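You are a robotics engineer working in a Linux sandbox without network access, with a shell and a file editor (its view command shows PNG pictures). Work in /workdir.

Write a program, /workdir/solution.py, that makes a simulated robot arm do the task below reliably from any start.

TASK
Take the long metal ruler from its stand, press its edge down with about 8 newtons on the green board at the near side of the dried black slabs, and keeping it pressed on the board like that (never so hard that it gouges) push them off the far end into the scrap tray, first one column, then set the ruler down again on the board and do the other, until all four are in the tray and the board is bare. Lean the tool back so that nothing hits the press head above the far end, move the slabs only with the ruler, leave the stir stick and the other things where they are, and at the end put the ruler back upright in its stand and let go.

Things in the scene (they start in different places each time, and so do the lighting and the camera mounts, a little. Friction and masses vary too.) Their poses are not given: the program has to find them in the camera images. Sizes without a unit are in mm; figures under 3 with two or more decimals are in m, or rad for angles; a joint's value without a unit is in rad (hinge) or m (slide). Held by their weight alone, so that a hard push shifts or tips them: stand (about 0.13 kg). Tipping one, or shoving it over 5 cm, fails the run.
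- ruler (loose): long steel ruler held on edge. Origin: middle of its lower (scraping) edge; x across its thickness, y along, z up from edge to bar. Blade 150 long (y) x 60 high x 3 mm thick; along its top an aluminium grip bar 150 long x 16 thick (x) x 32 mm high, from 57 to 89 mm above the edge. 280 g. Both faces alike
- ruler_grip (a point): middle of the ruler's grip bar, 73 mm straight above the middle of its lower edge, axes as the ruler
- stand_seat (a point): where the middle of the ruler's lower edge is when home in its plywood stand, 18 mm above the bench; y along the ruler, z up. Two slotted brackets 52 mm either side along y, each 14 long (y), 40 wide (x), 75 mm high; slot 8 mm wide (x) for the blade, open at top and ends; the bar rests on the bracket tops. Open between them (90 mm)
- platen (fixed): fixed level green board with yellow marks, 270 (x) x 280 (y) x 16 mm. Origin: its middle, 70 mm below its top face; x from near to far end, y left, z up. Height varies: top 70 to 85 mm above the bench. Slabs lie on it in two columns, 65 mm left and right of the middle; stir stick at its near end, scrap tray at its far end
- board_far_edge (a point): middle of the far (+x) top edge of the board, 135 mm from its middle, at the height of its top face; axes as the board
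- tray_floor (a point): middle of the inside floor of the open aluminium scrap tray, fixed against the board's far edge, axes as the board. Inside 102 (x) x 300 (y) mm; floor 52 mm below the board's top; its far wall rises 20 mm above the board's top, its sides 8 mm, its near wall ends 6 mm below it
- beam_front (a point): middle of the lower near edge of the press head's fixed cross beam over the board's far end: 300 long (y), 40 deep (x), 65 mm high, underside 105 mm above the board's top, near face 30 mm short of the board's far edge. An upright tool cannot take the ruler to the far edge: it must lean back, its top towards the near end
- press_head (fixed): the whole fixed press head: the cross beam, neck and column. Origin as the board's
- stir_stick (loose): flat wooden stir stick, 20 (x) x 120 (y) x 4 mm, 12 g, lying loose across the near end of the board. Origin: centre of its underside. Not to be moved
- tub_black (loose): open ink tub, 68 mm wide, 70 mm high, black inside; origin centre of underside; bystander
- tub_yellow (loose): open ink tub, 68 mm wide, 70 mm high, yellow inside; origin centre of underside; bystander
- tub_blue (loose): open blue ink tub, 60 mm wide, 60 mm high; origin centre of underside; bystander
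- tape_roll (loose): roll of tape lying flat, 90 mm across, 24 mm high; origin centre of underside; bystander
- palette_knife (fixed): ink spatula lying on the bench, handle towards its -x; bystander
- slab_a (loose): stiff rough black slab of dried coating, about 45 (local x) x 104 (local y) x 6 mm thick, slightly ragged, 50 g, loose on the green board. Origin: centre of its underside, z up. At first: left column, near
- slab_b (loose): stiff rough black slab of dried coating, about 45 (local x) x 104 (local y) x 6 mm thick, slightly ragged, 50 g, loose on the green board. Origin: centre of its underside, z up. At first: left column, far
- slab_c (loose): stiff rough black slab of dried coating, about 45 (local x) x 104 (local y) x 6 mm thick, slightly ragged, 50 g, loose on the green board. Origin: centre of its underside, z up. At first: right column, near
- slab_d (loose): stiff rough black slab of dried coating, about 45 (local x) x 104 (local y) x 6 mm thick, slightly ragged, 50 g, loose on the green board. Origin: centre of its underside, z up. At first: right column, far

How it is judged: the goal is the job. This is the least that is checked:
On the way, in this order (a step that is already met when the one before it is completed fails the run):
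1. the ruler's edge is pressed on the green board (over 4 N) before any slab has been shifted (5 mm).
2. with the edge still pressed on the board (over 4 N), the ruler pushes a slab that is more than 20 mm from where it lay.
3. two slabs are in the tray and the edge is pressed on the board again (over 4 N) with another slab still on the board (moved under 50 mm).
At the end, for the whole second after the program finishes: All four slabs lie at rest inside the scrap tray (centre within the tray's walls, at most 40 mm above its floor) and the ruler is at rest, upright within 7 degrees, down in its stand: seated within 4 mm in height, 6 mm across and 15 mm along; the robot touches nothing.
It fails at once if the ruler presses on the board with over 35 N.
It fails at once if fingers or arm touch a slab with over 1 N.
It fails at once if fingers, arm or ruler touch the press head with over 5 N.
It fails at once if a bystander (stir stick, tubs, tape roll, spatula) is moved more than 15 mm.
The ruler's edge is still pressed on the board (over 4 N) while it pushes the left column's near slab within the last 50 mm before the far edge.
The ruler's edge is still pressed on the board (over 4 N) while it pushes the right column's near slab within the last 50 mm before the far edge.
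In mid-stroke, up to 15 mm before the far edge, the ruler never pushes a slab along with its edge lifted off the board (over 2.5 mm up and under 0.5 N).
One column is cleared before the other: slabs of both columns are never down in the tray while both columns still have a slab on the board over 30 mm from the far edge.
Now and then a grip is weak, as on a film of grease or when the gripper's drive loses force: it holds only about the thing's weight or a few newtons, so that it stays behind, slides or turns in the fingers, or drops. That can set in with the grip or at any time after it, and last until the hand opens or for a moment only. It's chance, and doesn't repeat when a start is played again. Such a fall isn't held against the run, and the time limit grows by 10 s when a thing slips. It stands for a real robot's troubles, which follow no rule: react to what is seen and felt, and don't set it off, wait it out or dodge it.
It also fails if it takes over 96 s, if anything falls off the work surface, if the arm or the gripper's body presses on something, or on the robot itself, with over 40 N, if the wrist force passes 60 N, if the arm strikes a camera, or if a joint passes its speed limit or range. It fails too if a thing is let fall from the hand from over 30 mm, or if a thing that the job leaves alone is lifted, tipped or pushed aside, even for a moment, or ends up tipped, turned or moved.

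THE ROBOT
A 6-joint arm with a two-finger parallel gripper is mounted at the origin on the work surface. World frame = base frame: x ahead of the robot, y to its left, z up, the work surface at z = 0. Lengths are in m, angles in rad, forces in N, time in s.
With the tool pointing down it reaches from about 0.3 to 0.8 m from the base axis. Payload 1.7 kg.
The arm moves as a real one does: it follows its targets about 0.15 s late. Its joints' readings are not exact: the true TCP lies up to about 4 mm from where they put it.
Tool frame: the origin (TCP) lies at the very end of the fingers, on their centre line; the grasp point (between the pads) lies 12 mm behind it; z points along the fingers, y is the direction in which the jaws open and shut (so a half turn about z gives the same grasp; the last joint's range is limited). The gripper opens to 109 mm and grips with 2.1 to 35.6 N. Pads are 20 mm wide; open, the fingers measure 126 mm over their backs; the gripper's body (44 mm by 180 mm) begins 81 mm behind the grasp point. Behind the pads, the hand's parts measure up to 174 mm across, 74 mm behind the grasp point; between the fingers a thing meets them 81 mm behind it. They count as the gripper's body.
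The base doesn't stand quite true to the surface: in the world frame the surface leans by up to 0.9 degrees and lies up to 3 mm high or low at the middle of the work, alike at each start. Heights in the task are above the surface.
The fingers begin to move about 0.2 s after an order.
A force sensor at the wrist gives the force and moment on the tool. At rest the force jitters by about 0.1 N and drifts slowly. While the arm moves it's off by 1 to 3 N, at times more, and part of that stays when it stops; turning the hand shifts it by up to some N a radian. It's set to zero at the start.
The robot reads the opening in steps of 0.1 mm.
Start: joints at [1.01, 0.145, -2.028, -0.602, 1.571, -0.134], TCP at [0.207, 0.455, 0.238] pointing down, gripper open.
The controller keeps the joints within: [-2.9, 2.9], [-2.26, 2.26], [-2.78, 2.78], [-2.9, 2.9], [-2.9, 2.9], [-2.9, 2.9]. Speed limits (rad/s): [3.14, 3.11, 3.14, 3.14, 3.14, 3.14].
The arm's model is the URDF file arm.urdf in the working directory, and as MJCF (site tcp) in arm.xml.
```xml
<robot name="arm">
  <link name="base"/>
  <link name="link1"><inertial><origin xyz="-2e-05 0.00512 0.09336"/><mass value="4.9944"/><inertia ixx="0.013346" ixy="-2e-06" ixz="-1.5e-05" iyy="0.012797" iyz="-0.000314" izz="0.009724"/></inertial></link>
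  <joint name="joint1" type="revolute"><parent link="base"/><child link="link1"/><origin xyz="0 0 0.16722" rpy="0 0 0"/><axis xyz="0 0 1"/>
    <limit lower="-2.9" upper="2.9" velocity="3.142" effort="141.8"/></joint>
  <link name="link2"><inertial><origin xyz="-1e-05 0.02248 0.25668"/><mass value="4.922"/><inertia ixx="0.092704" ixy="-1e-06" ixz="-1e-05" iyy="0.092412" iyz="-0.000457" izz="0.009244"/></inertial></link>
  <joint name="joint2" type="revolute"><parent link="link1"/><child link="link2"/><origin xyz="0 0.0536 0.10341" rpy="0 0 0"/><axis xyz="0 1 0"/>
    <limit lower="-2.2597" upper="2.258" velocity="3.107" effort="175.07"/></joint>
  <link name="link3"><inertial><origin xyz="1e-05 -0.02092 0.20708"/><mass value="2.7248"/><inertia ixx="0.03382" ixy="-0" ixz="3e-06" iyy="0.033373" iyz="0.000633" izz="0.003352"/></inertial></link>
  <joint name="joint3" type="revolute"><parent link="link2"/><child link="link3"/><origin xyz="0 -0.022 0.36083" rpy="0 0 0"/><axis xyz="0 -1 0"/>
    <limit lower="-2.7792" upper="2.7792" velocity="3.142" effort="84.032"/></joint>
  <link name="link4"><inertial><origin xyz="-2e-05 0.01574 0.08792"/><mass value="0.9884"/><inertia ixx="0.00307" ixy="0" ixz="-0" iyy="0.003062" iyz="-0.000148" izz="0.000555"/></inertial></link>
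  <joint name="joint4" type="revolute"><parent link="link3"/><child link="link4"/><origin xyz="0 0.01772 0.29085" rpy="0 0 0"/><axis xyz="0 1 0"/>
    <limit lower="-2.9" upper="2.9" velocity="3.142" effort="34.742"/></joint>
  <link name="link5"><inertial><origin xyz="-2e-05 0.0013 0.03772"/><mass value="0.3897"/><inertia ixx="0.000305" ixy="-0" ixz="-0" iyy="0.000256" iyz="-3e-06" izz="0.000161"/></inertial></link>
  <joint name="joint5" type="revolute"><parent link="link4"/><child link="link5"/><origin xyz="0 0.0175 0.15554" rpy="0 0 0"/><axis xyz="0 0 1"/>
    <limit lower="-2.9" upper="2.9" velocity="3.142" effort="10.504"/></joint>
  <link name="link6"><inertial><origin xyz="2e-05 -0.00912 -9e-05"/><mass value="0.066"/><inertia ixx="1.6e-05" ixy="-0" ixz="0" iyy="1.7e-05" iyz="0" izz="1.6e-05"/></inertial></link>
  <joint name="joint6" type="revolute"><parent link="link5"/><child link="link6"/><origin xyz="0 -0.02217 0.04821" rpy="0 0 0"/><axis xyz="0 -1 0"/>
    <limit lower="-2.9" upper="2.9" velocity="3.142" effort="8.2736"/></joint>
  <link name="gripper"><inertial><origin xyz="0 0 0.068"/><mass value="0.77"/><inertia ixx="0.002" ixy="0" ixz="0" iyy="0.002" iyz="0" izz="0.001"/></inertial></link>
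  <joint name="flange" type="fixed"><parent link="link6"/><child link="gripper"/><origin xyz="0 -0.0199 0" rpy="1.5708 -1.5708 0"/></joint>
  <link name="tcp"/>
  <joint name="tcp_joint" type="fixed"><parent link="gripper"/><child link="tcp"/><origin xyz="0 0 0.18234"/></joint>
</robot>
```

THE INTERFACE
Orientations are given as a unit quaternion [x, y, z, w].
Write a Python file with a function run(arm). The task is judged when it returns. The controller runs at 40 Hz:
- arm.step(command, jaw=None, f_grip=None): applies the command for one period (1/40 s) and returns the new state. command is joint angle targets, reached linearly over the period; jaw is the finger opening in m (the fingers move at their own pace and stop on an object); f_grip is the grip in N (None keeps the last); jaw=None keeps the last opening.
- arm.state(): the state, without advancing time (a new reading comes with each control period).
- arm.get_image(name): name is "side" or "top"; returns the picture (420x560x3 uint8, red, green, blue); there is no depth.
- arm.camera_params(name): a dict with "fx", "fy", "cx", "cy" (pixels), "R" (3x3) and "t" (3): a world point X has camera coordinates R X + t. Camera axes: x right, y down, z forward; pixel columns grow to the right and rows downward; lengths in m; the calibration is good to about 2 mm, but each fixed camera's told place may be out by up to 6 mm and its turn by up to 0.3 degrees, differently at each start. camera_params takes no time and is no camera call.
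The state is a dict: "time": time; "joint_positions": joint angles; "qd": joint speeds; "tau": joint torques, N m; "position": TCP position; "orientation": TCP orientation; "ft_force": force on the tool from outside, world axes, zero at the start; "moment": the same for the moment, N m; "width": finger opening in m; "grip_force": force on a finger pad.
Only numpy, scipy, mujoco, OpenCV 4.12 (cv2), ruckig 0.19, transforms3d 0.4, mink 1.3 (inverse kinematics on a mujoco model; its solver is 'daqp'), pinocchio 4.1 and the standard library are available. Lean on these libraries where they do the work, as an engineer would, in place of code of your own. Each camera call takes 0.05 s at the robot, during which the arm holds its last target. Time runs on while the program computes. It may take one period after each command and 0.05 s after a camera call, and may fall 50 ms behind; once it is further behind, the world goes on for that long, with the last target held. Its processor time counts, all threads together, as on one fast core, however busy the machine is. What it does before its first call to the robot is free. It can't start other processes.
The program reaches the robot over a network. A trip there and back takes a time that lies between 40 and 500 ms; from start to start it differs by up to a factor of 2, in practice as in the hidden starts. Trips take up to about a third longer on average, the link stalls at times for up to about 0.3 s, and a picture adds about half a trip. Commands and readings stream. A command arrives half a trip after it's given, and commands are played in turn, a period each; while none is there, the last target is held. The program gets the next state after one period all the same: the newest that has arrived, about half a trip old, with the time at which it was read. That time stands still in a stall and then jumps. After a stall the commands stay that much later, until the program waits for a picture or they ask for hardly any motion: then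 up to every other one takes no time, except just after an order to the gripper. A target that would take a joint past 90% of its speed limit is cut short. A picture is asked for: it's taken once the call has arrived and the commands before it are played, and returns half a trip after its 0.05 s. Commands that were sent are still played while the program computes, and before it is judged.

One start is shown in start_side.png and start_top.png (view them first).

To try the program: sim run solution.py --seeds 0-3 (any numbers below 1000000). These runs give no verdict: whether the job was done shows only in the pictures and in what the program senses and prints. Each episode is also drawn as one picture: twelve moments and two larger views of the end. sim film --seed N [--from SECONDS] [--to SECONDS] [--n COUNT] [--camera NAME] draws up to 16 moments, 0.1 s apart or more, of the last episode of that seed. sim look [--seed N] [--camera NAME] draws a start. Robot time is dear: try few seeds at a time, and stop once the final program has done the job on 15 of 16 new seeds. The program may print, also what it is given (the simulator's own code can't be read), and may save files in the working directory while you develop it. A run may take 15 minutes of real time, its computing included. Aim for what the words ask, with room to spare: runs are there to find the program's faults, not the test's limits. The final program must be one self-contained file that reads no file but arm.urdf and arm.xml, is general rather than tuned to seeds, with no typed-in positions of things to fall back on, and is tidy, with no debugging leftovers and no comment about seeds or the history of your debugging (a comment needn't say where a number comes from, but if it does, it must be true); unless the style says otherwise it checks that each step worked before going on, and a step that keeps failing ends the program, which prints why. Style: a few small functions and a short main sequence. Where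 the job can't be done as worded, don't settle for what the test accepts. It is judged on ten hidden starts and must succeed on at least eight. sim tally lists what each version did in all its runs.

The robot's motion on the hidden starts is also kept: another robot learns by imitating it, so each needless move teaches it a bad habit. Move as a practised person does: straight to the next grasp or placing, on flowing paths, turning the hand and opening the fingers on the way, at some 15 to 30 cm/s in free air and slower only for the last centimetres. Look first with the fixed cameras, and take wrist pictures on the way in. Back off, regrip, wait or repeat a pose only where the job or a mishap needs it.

View /workdir/start_side.png

View /workdir/start_top.png

```bash
cd /workdir; ls -la; cat arm.xml; sim --help; sim run --help; sim look --help; sim film --help; nproc
```

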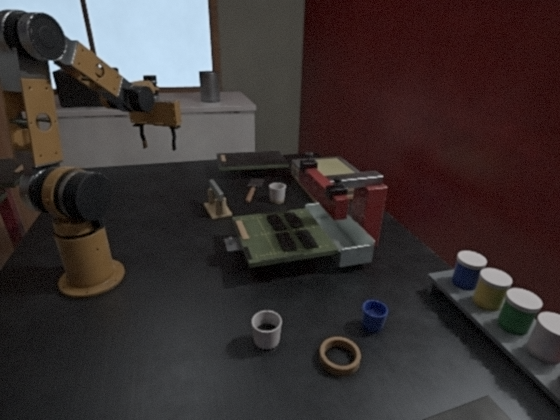

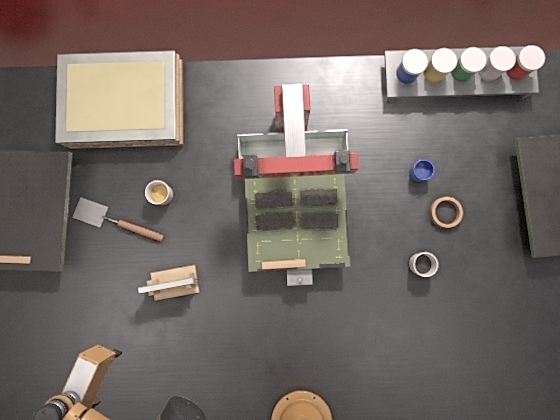

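```text
total 656
drwxr-xr-x  3 agent agent   4096 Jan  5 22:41 .
drwxr-xr-x 23 root  root    4096 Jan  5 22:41 ..
-rw-r--r--  1 agent agent   3046 Jan  1  1970 arm.urdf
-rw-r--r--  1 agent agent   2083 Jan  1  1970 arm.xml
drwxr-xr-x  2 agent agent   4096 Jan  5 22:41 pics
-rw-r--r--  1 agent agent 336315 Jan  1  1970 start_side.png
-rw-r--r--  1 agent agent 309870 Jan  1  1970 start_top.png
<mujoco model="arm">
  <compiler angle="radian" eulerseq="XYZ"/>
  <worldbody>
    <body name="link1" pos="0 0 0.16722" euler="0 0 0">
      <joint name="joint1" axis="0 0 1" range="-2.9 2.9" armature="4.03"/>
      <inertial pos="-2e-05 0.00512 0.09336" mass="4.9944" fullinertia="0.013346 0.012797 0.009724 -2e-06 -1.5e-05 -0.000314"/>
      <body name="link2" pos="0 0.0536 0.10341" euler="0 0 0">
        <joint name="joint2" axis="0 1 0" range="-2.2597 2.258" armature="6.58"/>
        <inertial pos="-1e-05 0.02248 0.25668" mass="4.922" fullinertia="0.092704 0.092412 0.009244 -1e-06 -1e-05 -0.000457"/>
        <body name="link3" pos="0 -0.022 0.36083" euler="0 0 0">
          <joint name="joint3" axis="0 -1 0" range="-2.7792 2.7792" armature="1.37"/>
          <inertial pos="1e-05 -0.02092 0.20708" mass="2.7248" fullinertia="0.03382 0.033373 0.003352 -0 3e-06 0.000633"/>
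          <body name="link4" pos="0 0.01772 0.29085" euler="0 0 0">
            <joint name="joint4" axis="0 1 0" range="-2.9 2.9" armature="0.226"/>
            <inertial pos="-2e-05 0.01574 0.08792" mass="0.9884" fullinertia="0.00307 0.003062 0.000555 0 -0 -0.000148"/>
            <body name="link5" pos="0 0.0175 0.15554" euler="0 0 0">
              <joint name="joint5" axis="0 0 1" range="-2.9 2.9" armature="0.0662"/>
              <inertial pos="-2e-05 0.0013 0.03772" mass="0.3897" fullinertia="0.000305 0.000256 0.000161 -0 -0 -3e-06"/>
              <body name="link6" pos="0 -0.02217 0.04821" euler="0 0 0">
                <joint name="joint6" axis="0 -1 0" range="-2.9 2.9" armature="0.0197"/>
                <inertial pos="2e-05 -0.00912 -9e-05" mass="0.066" fullinertia="1.6e-05 1.7e-05 1.6e-05 -0 0 0"/>
                <body name="gripper" pos="0 -0.0199 0" euler="1.5708 -1.5708 0">
                  <inertial pos="0 0 0.068" mass="0.77" diaginertia="0.002 0.002 0.001"/>
                  <site name="tcp" pos="0 0 0.18234"/>
                </body>
              </body>
            </body>
          </body>
        </body>
      </body>
    </body>
  </worldbody>
</mujoco>usage: sim [-h] {run,look,film,tally} ...

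positional arguments:
  {run,look,film,tally}

options:
  -h, --help            show this help message and exit
usage: sim run [-h] [--seeds SEEDS] [--film] program

positional arguments:
  program

options:
  -h, --help     show this help message and exit
  --seeds SEEDS
  --film
usage: sim look [-h] [--seed SEED] [--camera CAMERA]

options:
  -h, --help       show this help message and exit
  --seed SEED
  --camera CAMERA
usage: sim film [-h] [--seed SEED] [--from START] [--to STOP] [--n N]
                [--camera CAMERA]

options:
  -h, --help       show this help message and exit
  --seed SEED
  --from START
  --to STOP
  --n N
  --camera CAMERA
4
```

```bash
cd /workdir; mkdir -p dev; cat > dev/cap.py <<'E'
import numpy as np, pickle, time, os
def run(arm):
    d={}
    s=arm.state(); print(s)
    for n in ("top","side"):
        d[n]=[arm.get_image(n) for _ in range(2)]; d[n+"_p"]=arm.camera_params(n); print(arm.state()['time'])
    print(d['top_p'],d['side_p'])
    d['s']=s
    pickle.dump(d,open("/workdir/dev/cap_%d.pkl"%time.time_ns(),"wb"))
E
time sim run dev/cap.py --seeds 0-1; ls dev pics
```

```text
seed 0: ran (1.82 s)
  peaks (forces smoothed over 0.04 s; joint_speed as a share of its limit): {'wrist_N': 0.09, 'joint_speed': 0.0}
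  printed:
    {'time': 0.0, 'joint_positions': array([ 1.00999863,  0.14558834, -2.0290805 , -0.60192524,  1.57080489,
           -0.13401602]), 'qd': array([ 0.00037703, -0.0002303 , -0.00060817, -0.00031915, -0.00063643,
            0.00010864]), 'tau': array([-1.44105569e-01, -2.39340058e+01,  1.72579607e+01, -3.20860282e+00,
           -1.19514964e-02,  1.22502751e-02]), 'position': array([0.2067225 , 0.45478154, 0.23768172]), 'orientation': array([ 8.40815665e-01,  5.41320672e-01, -8.83546324e-04,  4.09064022e-04]), 'ft_force': array([0., 0., 0.]), 'moment': array([-2.98966499e-05, -4.20655416e-04,  2.54458836e-04]), 'grip_force': 0.0, 'width': 0.10875599999999999}
    0.2333
    0.5
    {'fx': 434.8390159646172, 'fy': 434.8390159646172, 'cx': 279.785345846005, 'cy': 206.22480812302834, 'R': array([[-0.00732663, -0.99997222,  0.00137248],
           [-0.99560979,  0.00716658, -0.09332621],
           [ 0.09331378, -0.00205022, -0.99563464]]), 't': array([0.02665047, 0.61412052, 1.21406141])} {'fx': 353.1043170515886, 'fy': 353.1043170515886, 'cx': 282.32247877998884, 'cy': 212.38110594232052, 'R': array([[ 0.95956768, -0.28147627, -0.00098884],
           [-0.12830983, -0.43428289, -0.89159125],
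           [ 0.25053234,  0.85566902, -0.45284   ]]), 't': array([-0.57598971,  0.20336313,  1.02803226])}
seed 1: ran (1.89 s)
  peaks (forces smoothed over 0.04 s; joint_speed as a share of its limit): {'wrist_N': 0.09, 'joint_speed': 0.0}
  printed:
    {'time': 0.0, 'joint_positions': array([ 1.01000603,  0.14559512, -2.02909081, -0.6019326 ,  1.57080698,
           -0.13399647]), 'qd': array([-1.33568055e-04,  1.29642995e-04, -4.99265416e-04, -4.25745471e-05,
            7.84418443e-04,  7.52902749e-04]), 'tau': array([-1.37477698e-01, -2.39740845e+01,  1.72730878e+01, -3.20406387e+00,
            2.18226584e-02,  2.84867460e-02]), 'position': array([0.20671736, 0.45478113, 0.2376753 ]), 'orientation': array([ 8.40818953e-01,  5.41315556e-01, -8.88387217e-04,  4.10192813e-04]), 'ft_force': array([0., 0., 0.]), 'moment': array([0.00487564, 0.00325024, 0.00183719]), 'grip_force': 0.0, 'width': 0.10875599999999999}
    0.2667
    0.5583
    {'fx': 434.8390159646172, 'fy': 434.8390159646172, 'cx': 279.785345846005, 'cy': 206.22480812302834, 'R': array([[-0.02010637, -0.99979167, -0.00351455],
           [-0.99450562,  0.02036103, -0.10268403],
           [ 0.1027342 ,  0.00143063, -0.99470782]]), 't': array([0.04948388, 0.60984457, 1.23098874])} {'fx': 353.1043170515886, 'fy': 353.1043170515886, 'cx': 282.32247877998884, 'cy': 212.38110594232052, 'R': array([[ 0.95445054, -0.29646142, -0.03368678],
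           [-0.16659549, -0.43584862, -0.88446703],
           [ 0.24752801,  0.8497921 , -0.46538509]]), 't': array([-0.56248663,  0.22852061,  1.02612355])}
2 run
dev:
cap.py
cap_1799213759453724862.pkl
cap_1799213759460023477.pkl

pics:

real	0m2.597s
user	0m0.020s
sys	0m0.008s
```

```bash
cd /workdir; sim run dev/cap.py --seeds 2-15 | grep -E "^seed|^    0\.|^    1\."|tr '\n' ' '; cd dev; i=0; for f in $(ls cap_1*.pkl); do mv $f c$i.pkl; i=$((i+1)); done
cat > v.py <<'E'
import pickle,cv2,numpy as np
D=[pickle.load(open(f'c{i}.pkl','rb')) for i in range(16)]
for n in('top','side'):
    im=np.vstack([np.hstack([D[r*4+c][n][0] for c in range(4)]) for r in range(4)])
    cv2.imwrite(n+'.png',im[...,::-1])
for d in D: print([(-d[n+'_p']['R'].T@d[n+'_p']['t']).round(3) for n in('top','side')], np.std(d['top'][0].astype(float)-d['top'][1]))
E
python v.py; python -c "import matplotlib"
```

View /workdir/dev/top.png

View /workdir/dev/side.png

```text
seed 2: ran (1.87 s)     0.2583     0.5333 seed 3: ran (2.03 s)     0.325     0.6917 seed 4: ran (1.94 s)     0.2917     0.6083 seed 5: ran (2.02 s)     0.3167     0.6833 seed 6: ran (2.07 s)     0.3417     0.725 seed 7: ran (2.01 s)     0.3083     0.6667 seed 8: ran (2.01 s)     0.3167     0.6667 seed 9: ran (1.94 s)     0.2917     0.6083 seed 10: ran (2.02 s)     0.325     0.6833 seed 11: ran (1.94 s)     0.2917     0.6083 seed 12: ran (1.87 s)     0.2583     0.5417 seed 13: ran (1.8 s)     0.225     0.475 seed 14: ran (1.85 s)     0.25     0.525 seed 15: ran (1.99 s)     0.3     0.65 [array([0.481, 0.035, 1.287]), array([ 0.321, -0.939,  0.661])] 2.6748042144662025
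[array([0.498, 0.025, 1.266]), array([ 0.321, -0.953,  0.646])] 2.7635637726228706
[array([0.491, 0.047, 1.278]), array([ 0.304, -0.942,  0.666])] 2.8548178823157677
[array([0.493, 0.052, 1.292]), array([ 0.317, -0.935,  0.683])] 2.9074732880326435
[array([0.506, 0.035, 1.293]), array([ 0.301, -0.93 ,  0.647])] 3.424826354609176
[array([0.482, 0.022, 1.291]), array([ 0.337, -0.966,  0.675])] 2.7024812146041466
[array([0.491, 0.035, 1.292]), array([ 0.335, -0.937,  0.669])] 2.7323214802065072
[array([0.478, 0.026, 1.271]), array([ 0.303, -0.958,  0.667])] 2.9595847756467633
[array([0.513, 0.044, 1.283]), array([ 0.336, -0.952,  0.685])] 3.076751512551591
[array([0.518, 0.021, 1.28 ]), array([ 0.322, -0.953,  0.66 ])] 2.919166562805601
[array([0.501, 0.042, 1.28 ]), array([ 0.305, -0.935,  0.679])] 2.5727017005792385
[array([0.518, 0.026, 1.297]), array([ 0.339, -0.935,  0.685])] 2.8594693876498933
[array([0.488, 0.027, 1.298]), array([ 0.328, -0.956,  0.689])] 2.605163220139209
[array([0.515, 0.032, 1.294]), array([ 0.308, -0.947,  0.677])] 2.8581419836384203
[array([0.512, 0.035, 1.284]), array([ 0.313, -0.957,  0.664])] 2.916412851155071
[array([0.488, 0.039, 1.292]), array([ 0.316, -0.942,  0.676])] 2.7295803778327845
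Traceback (most recent call last):
  File "<string>", line 1, in <module>
    import matplotlib
ModuleNotFoundError: No module named 'matplotlib'
```

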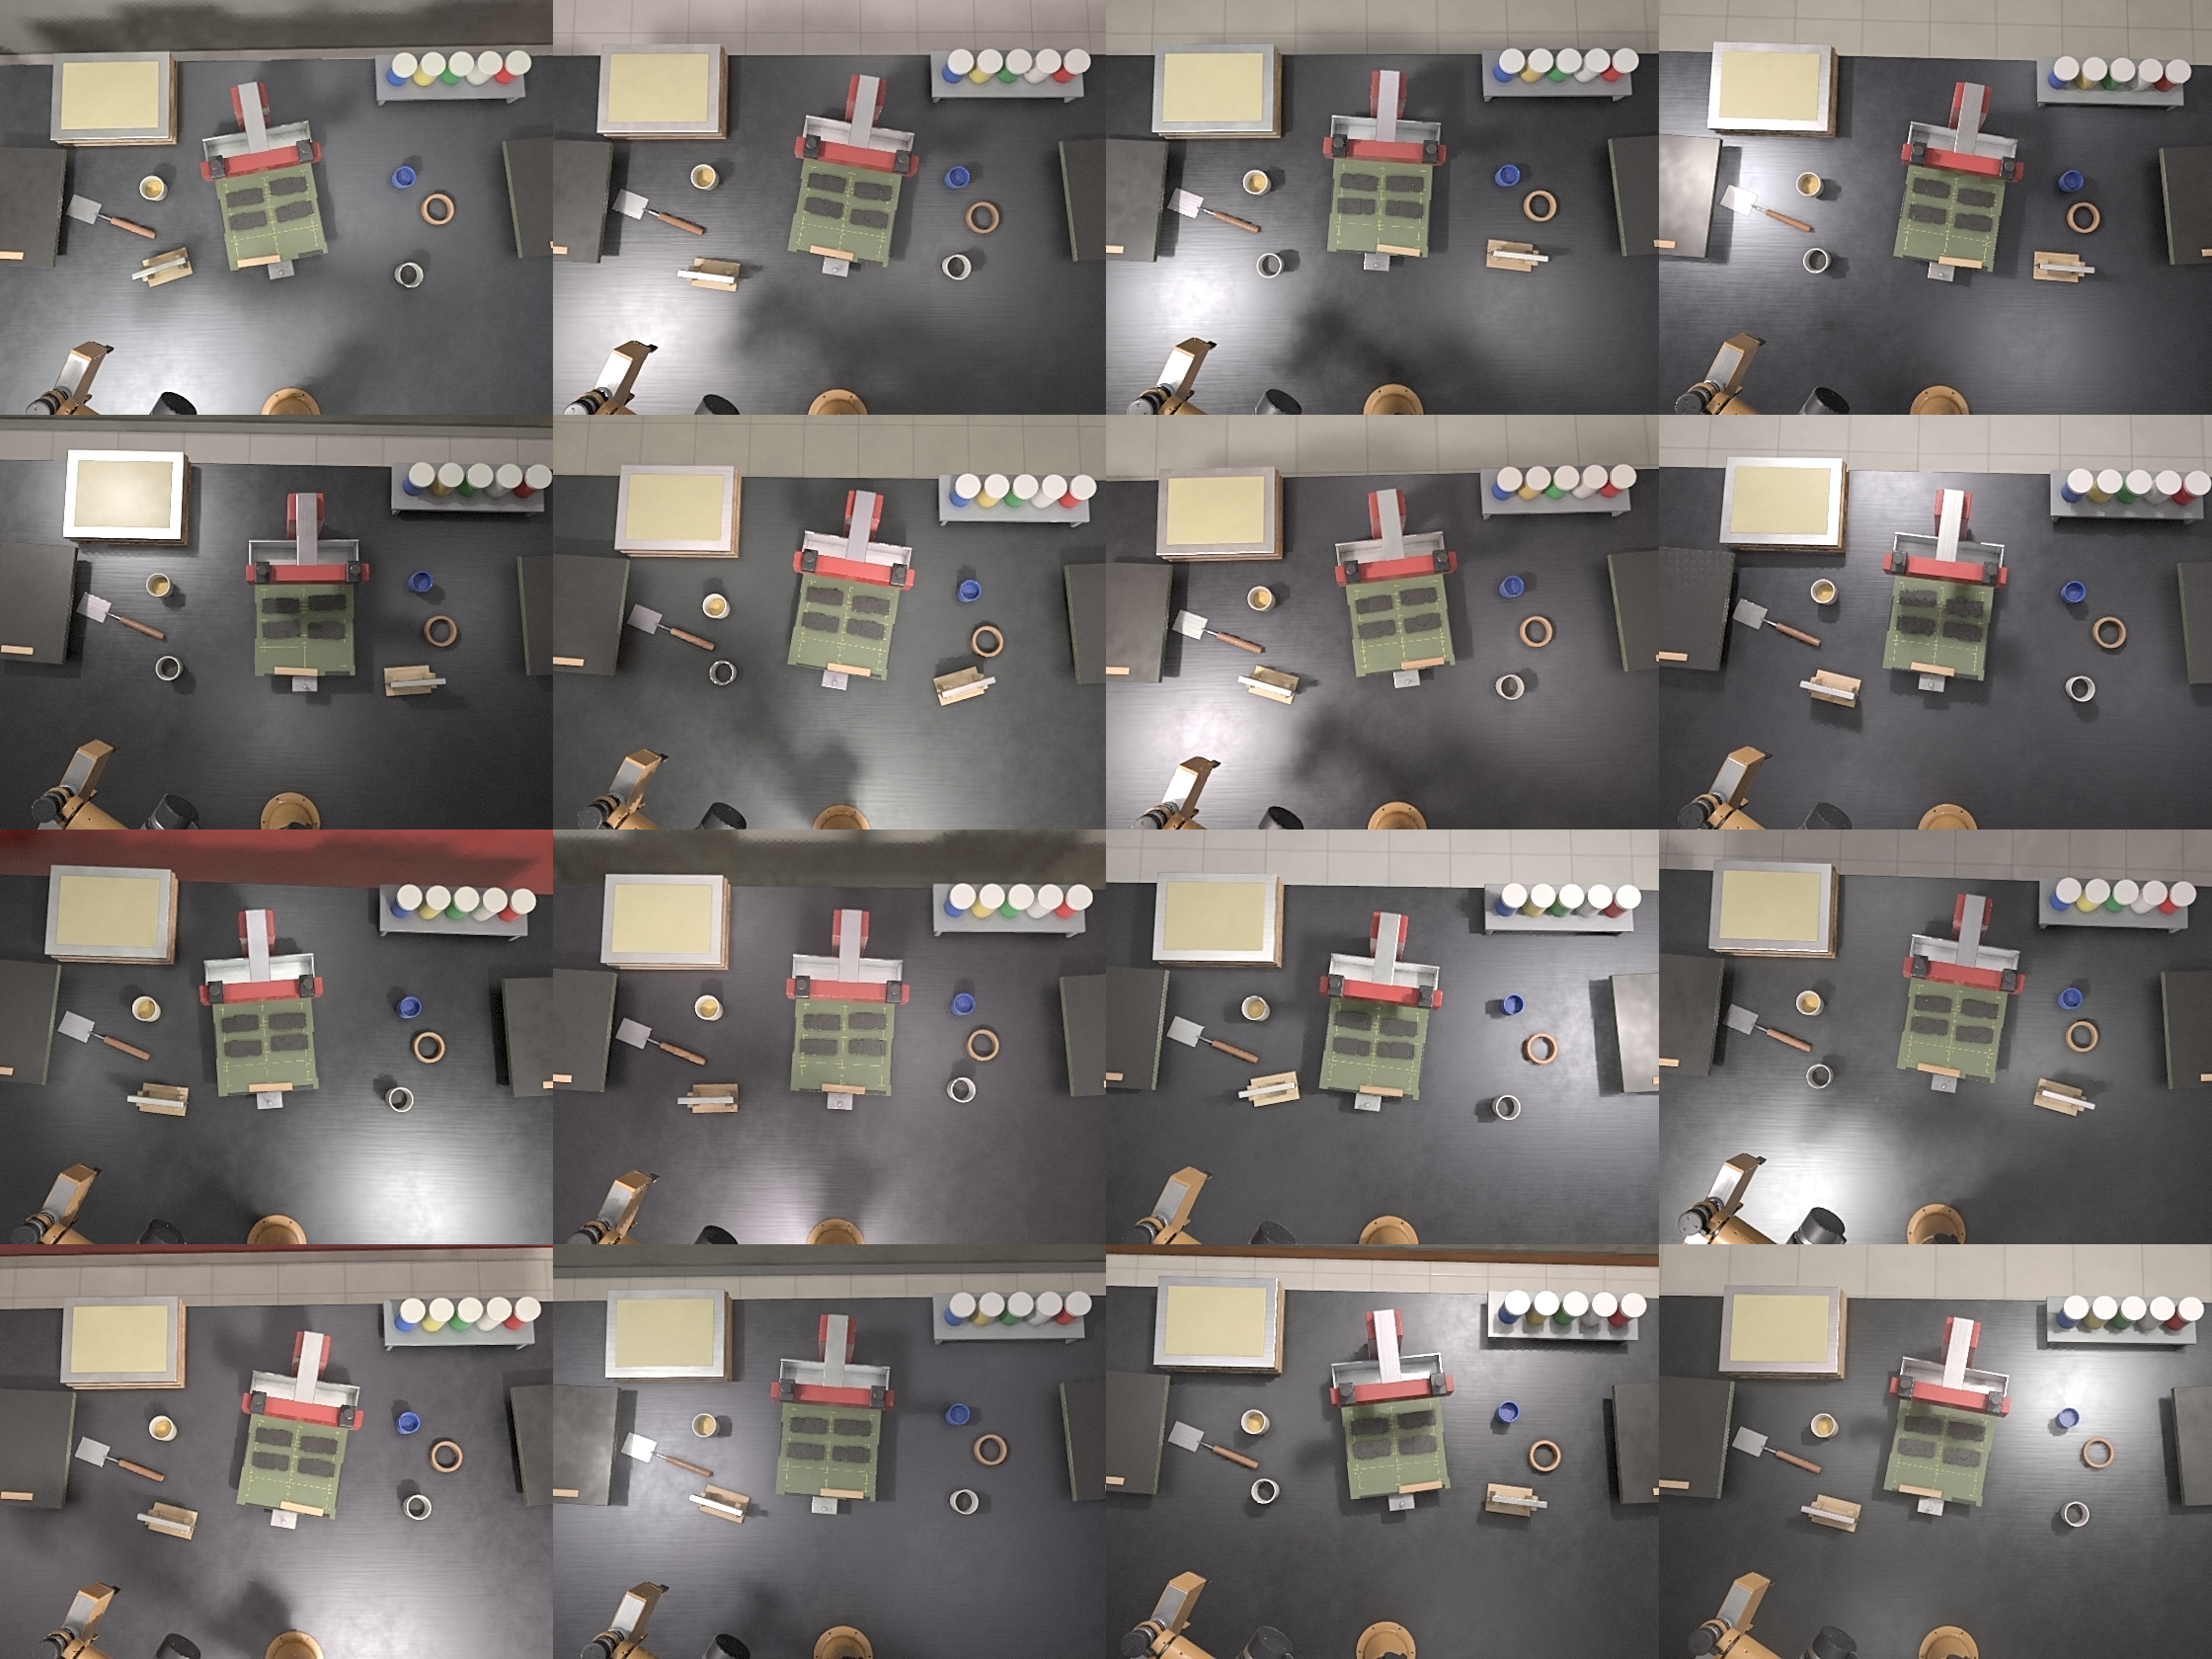

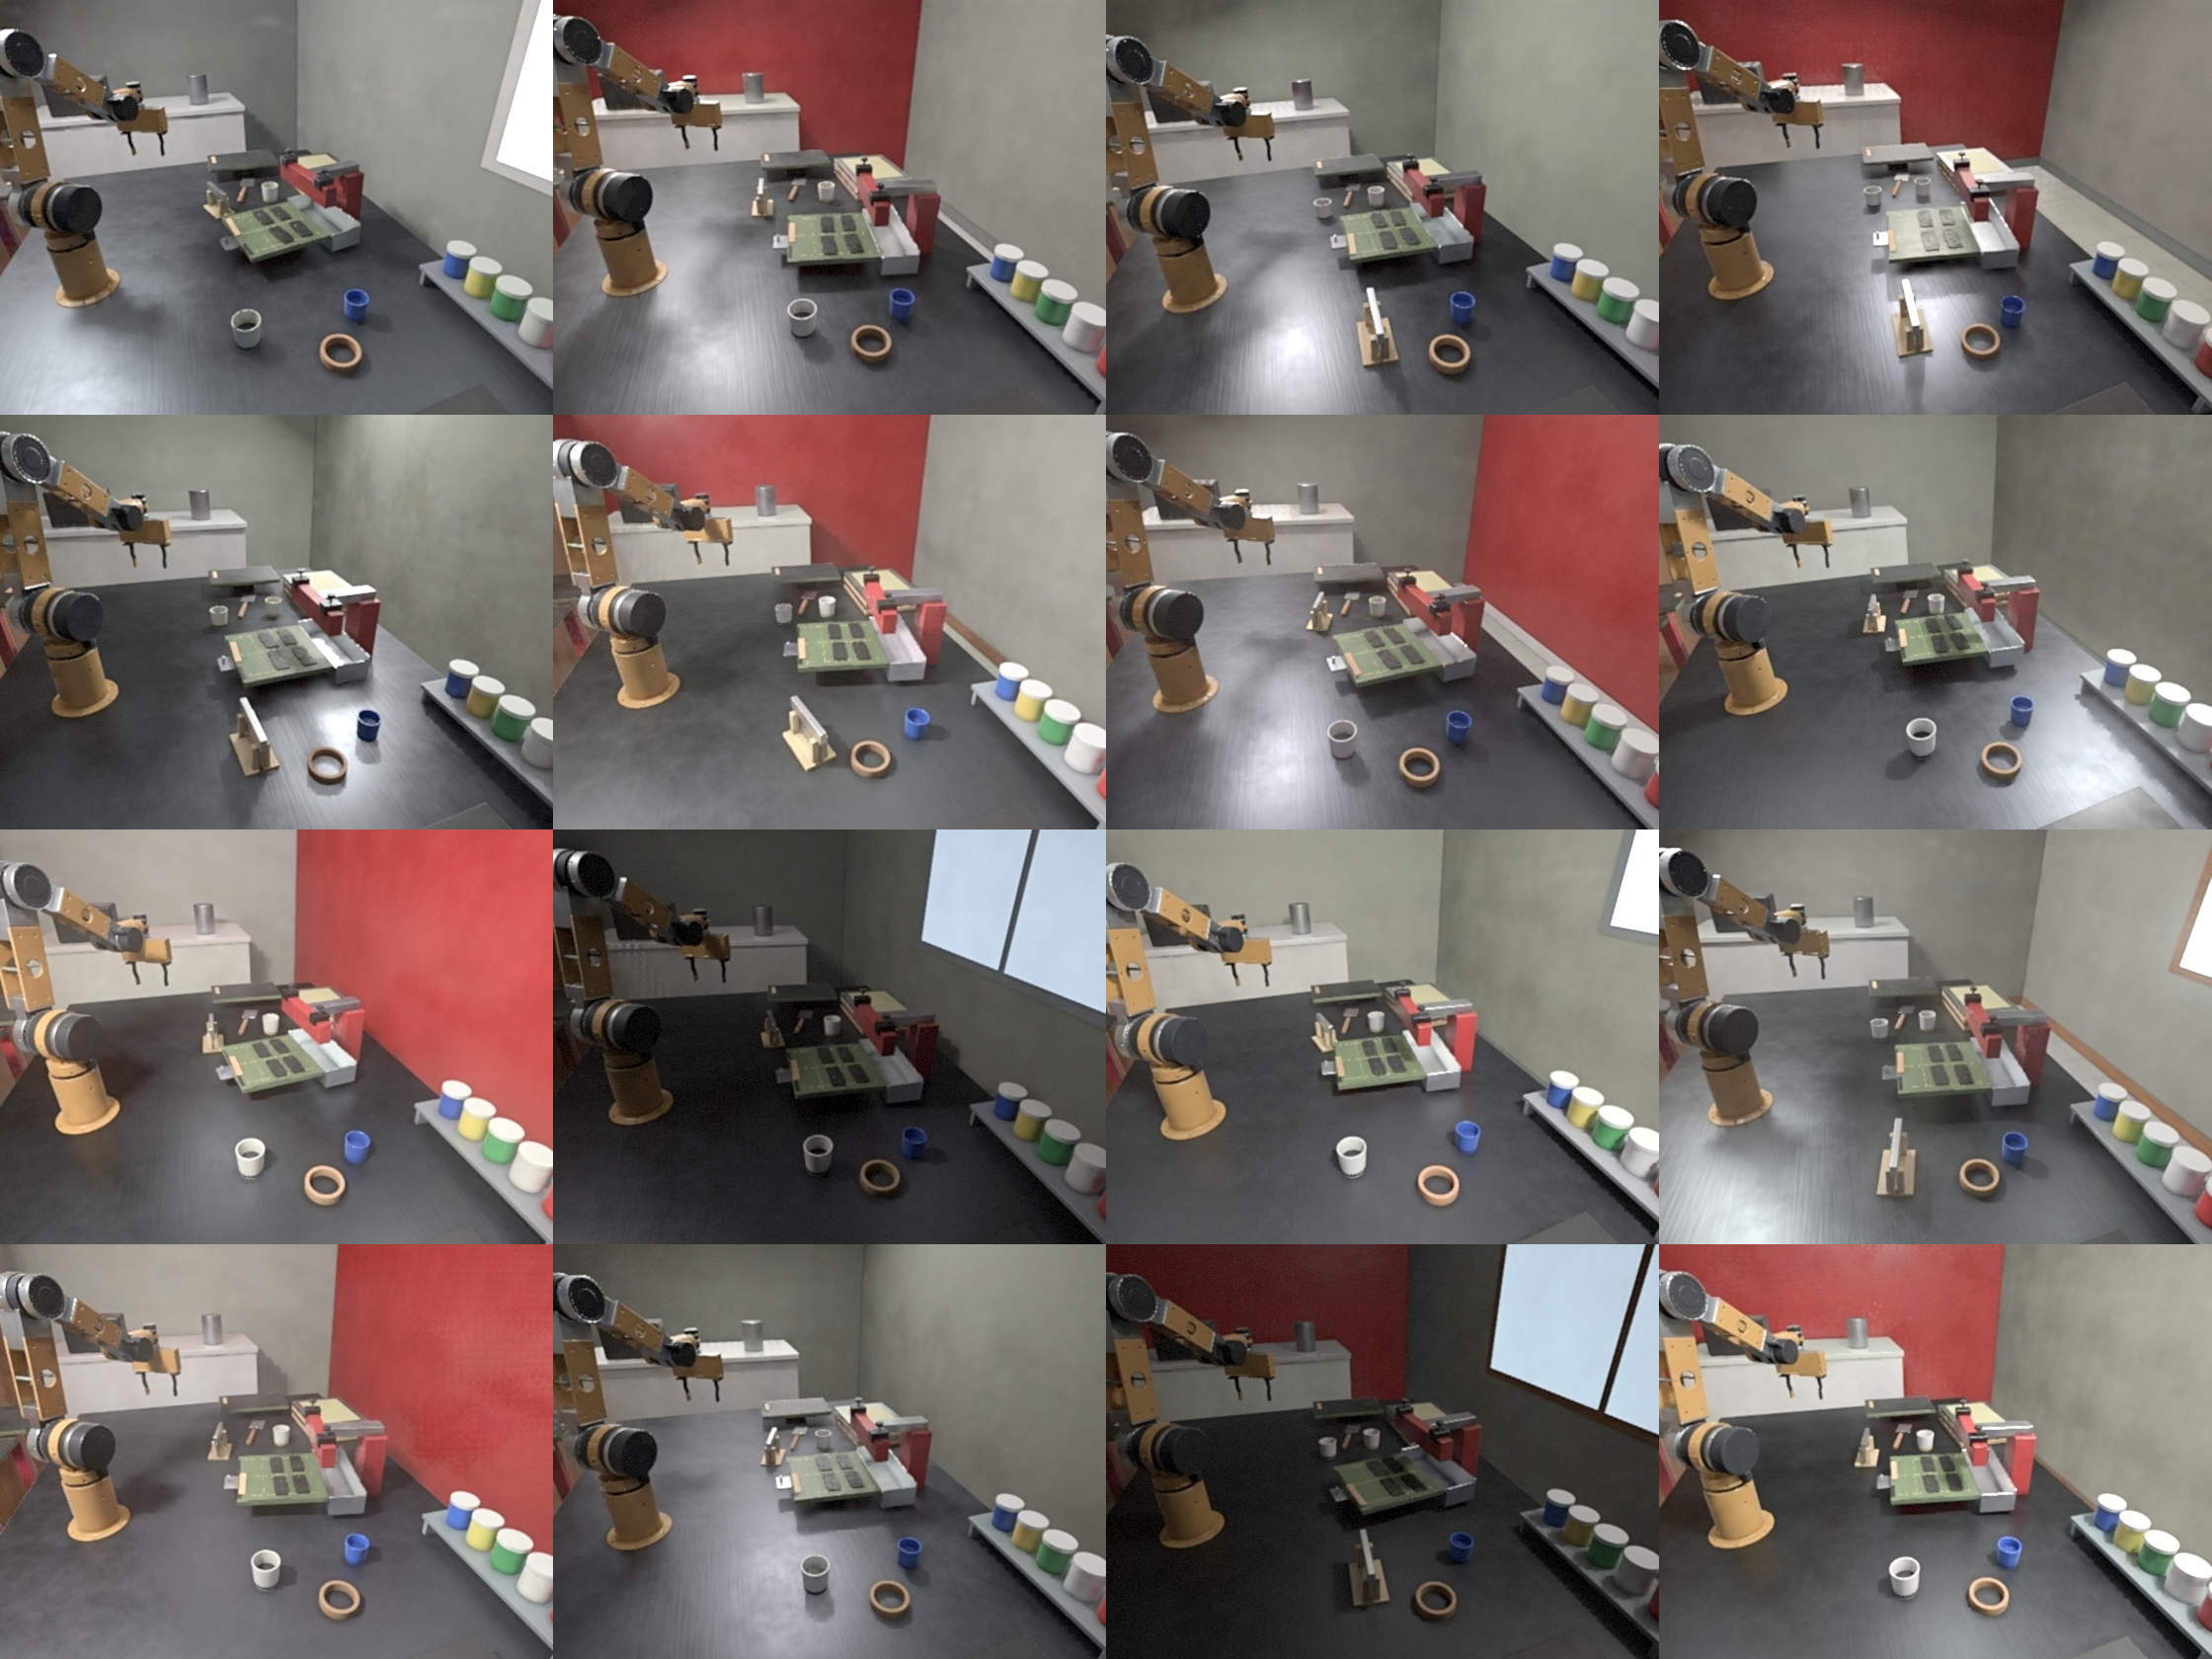

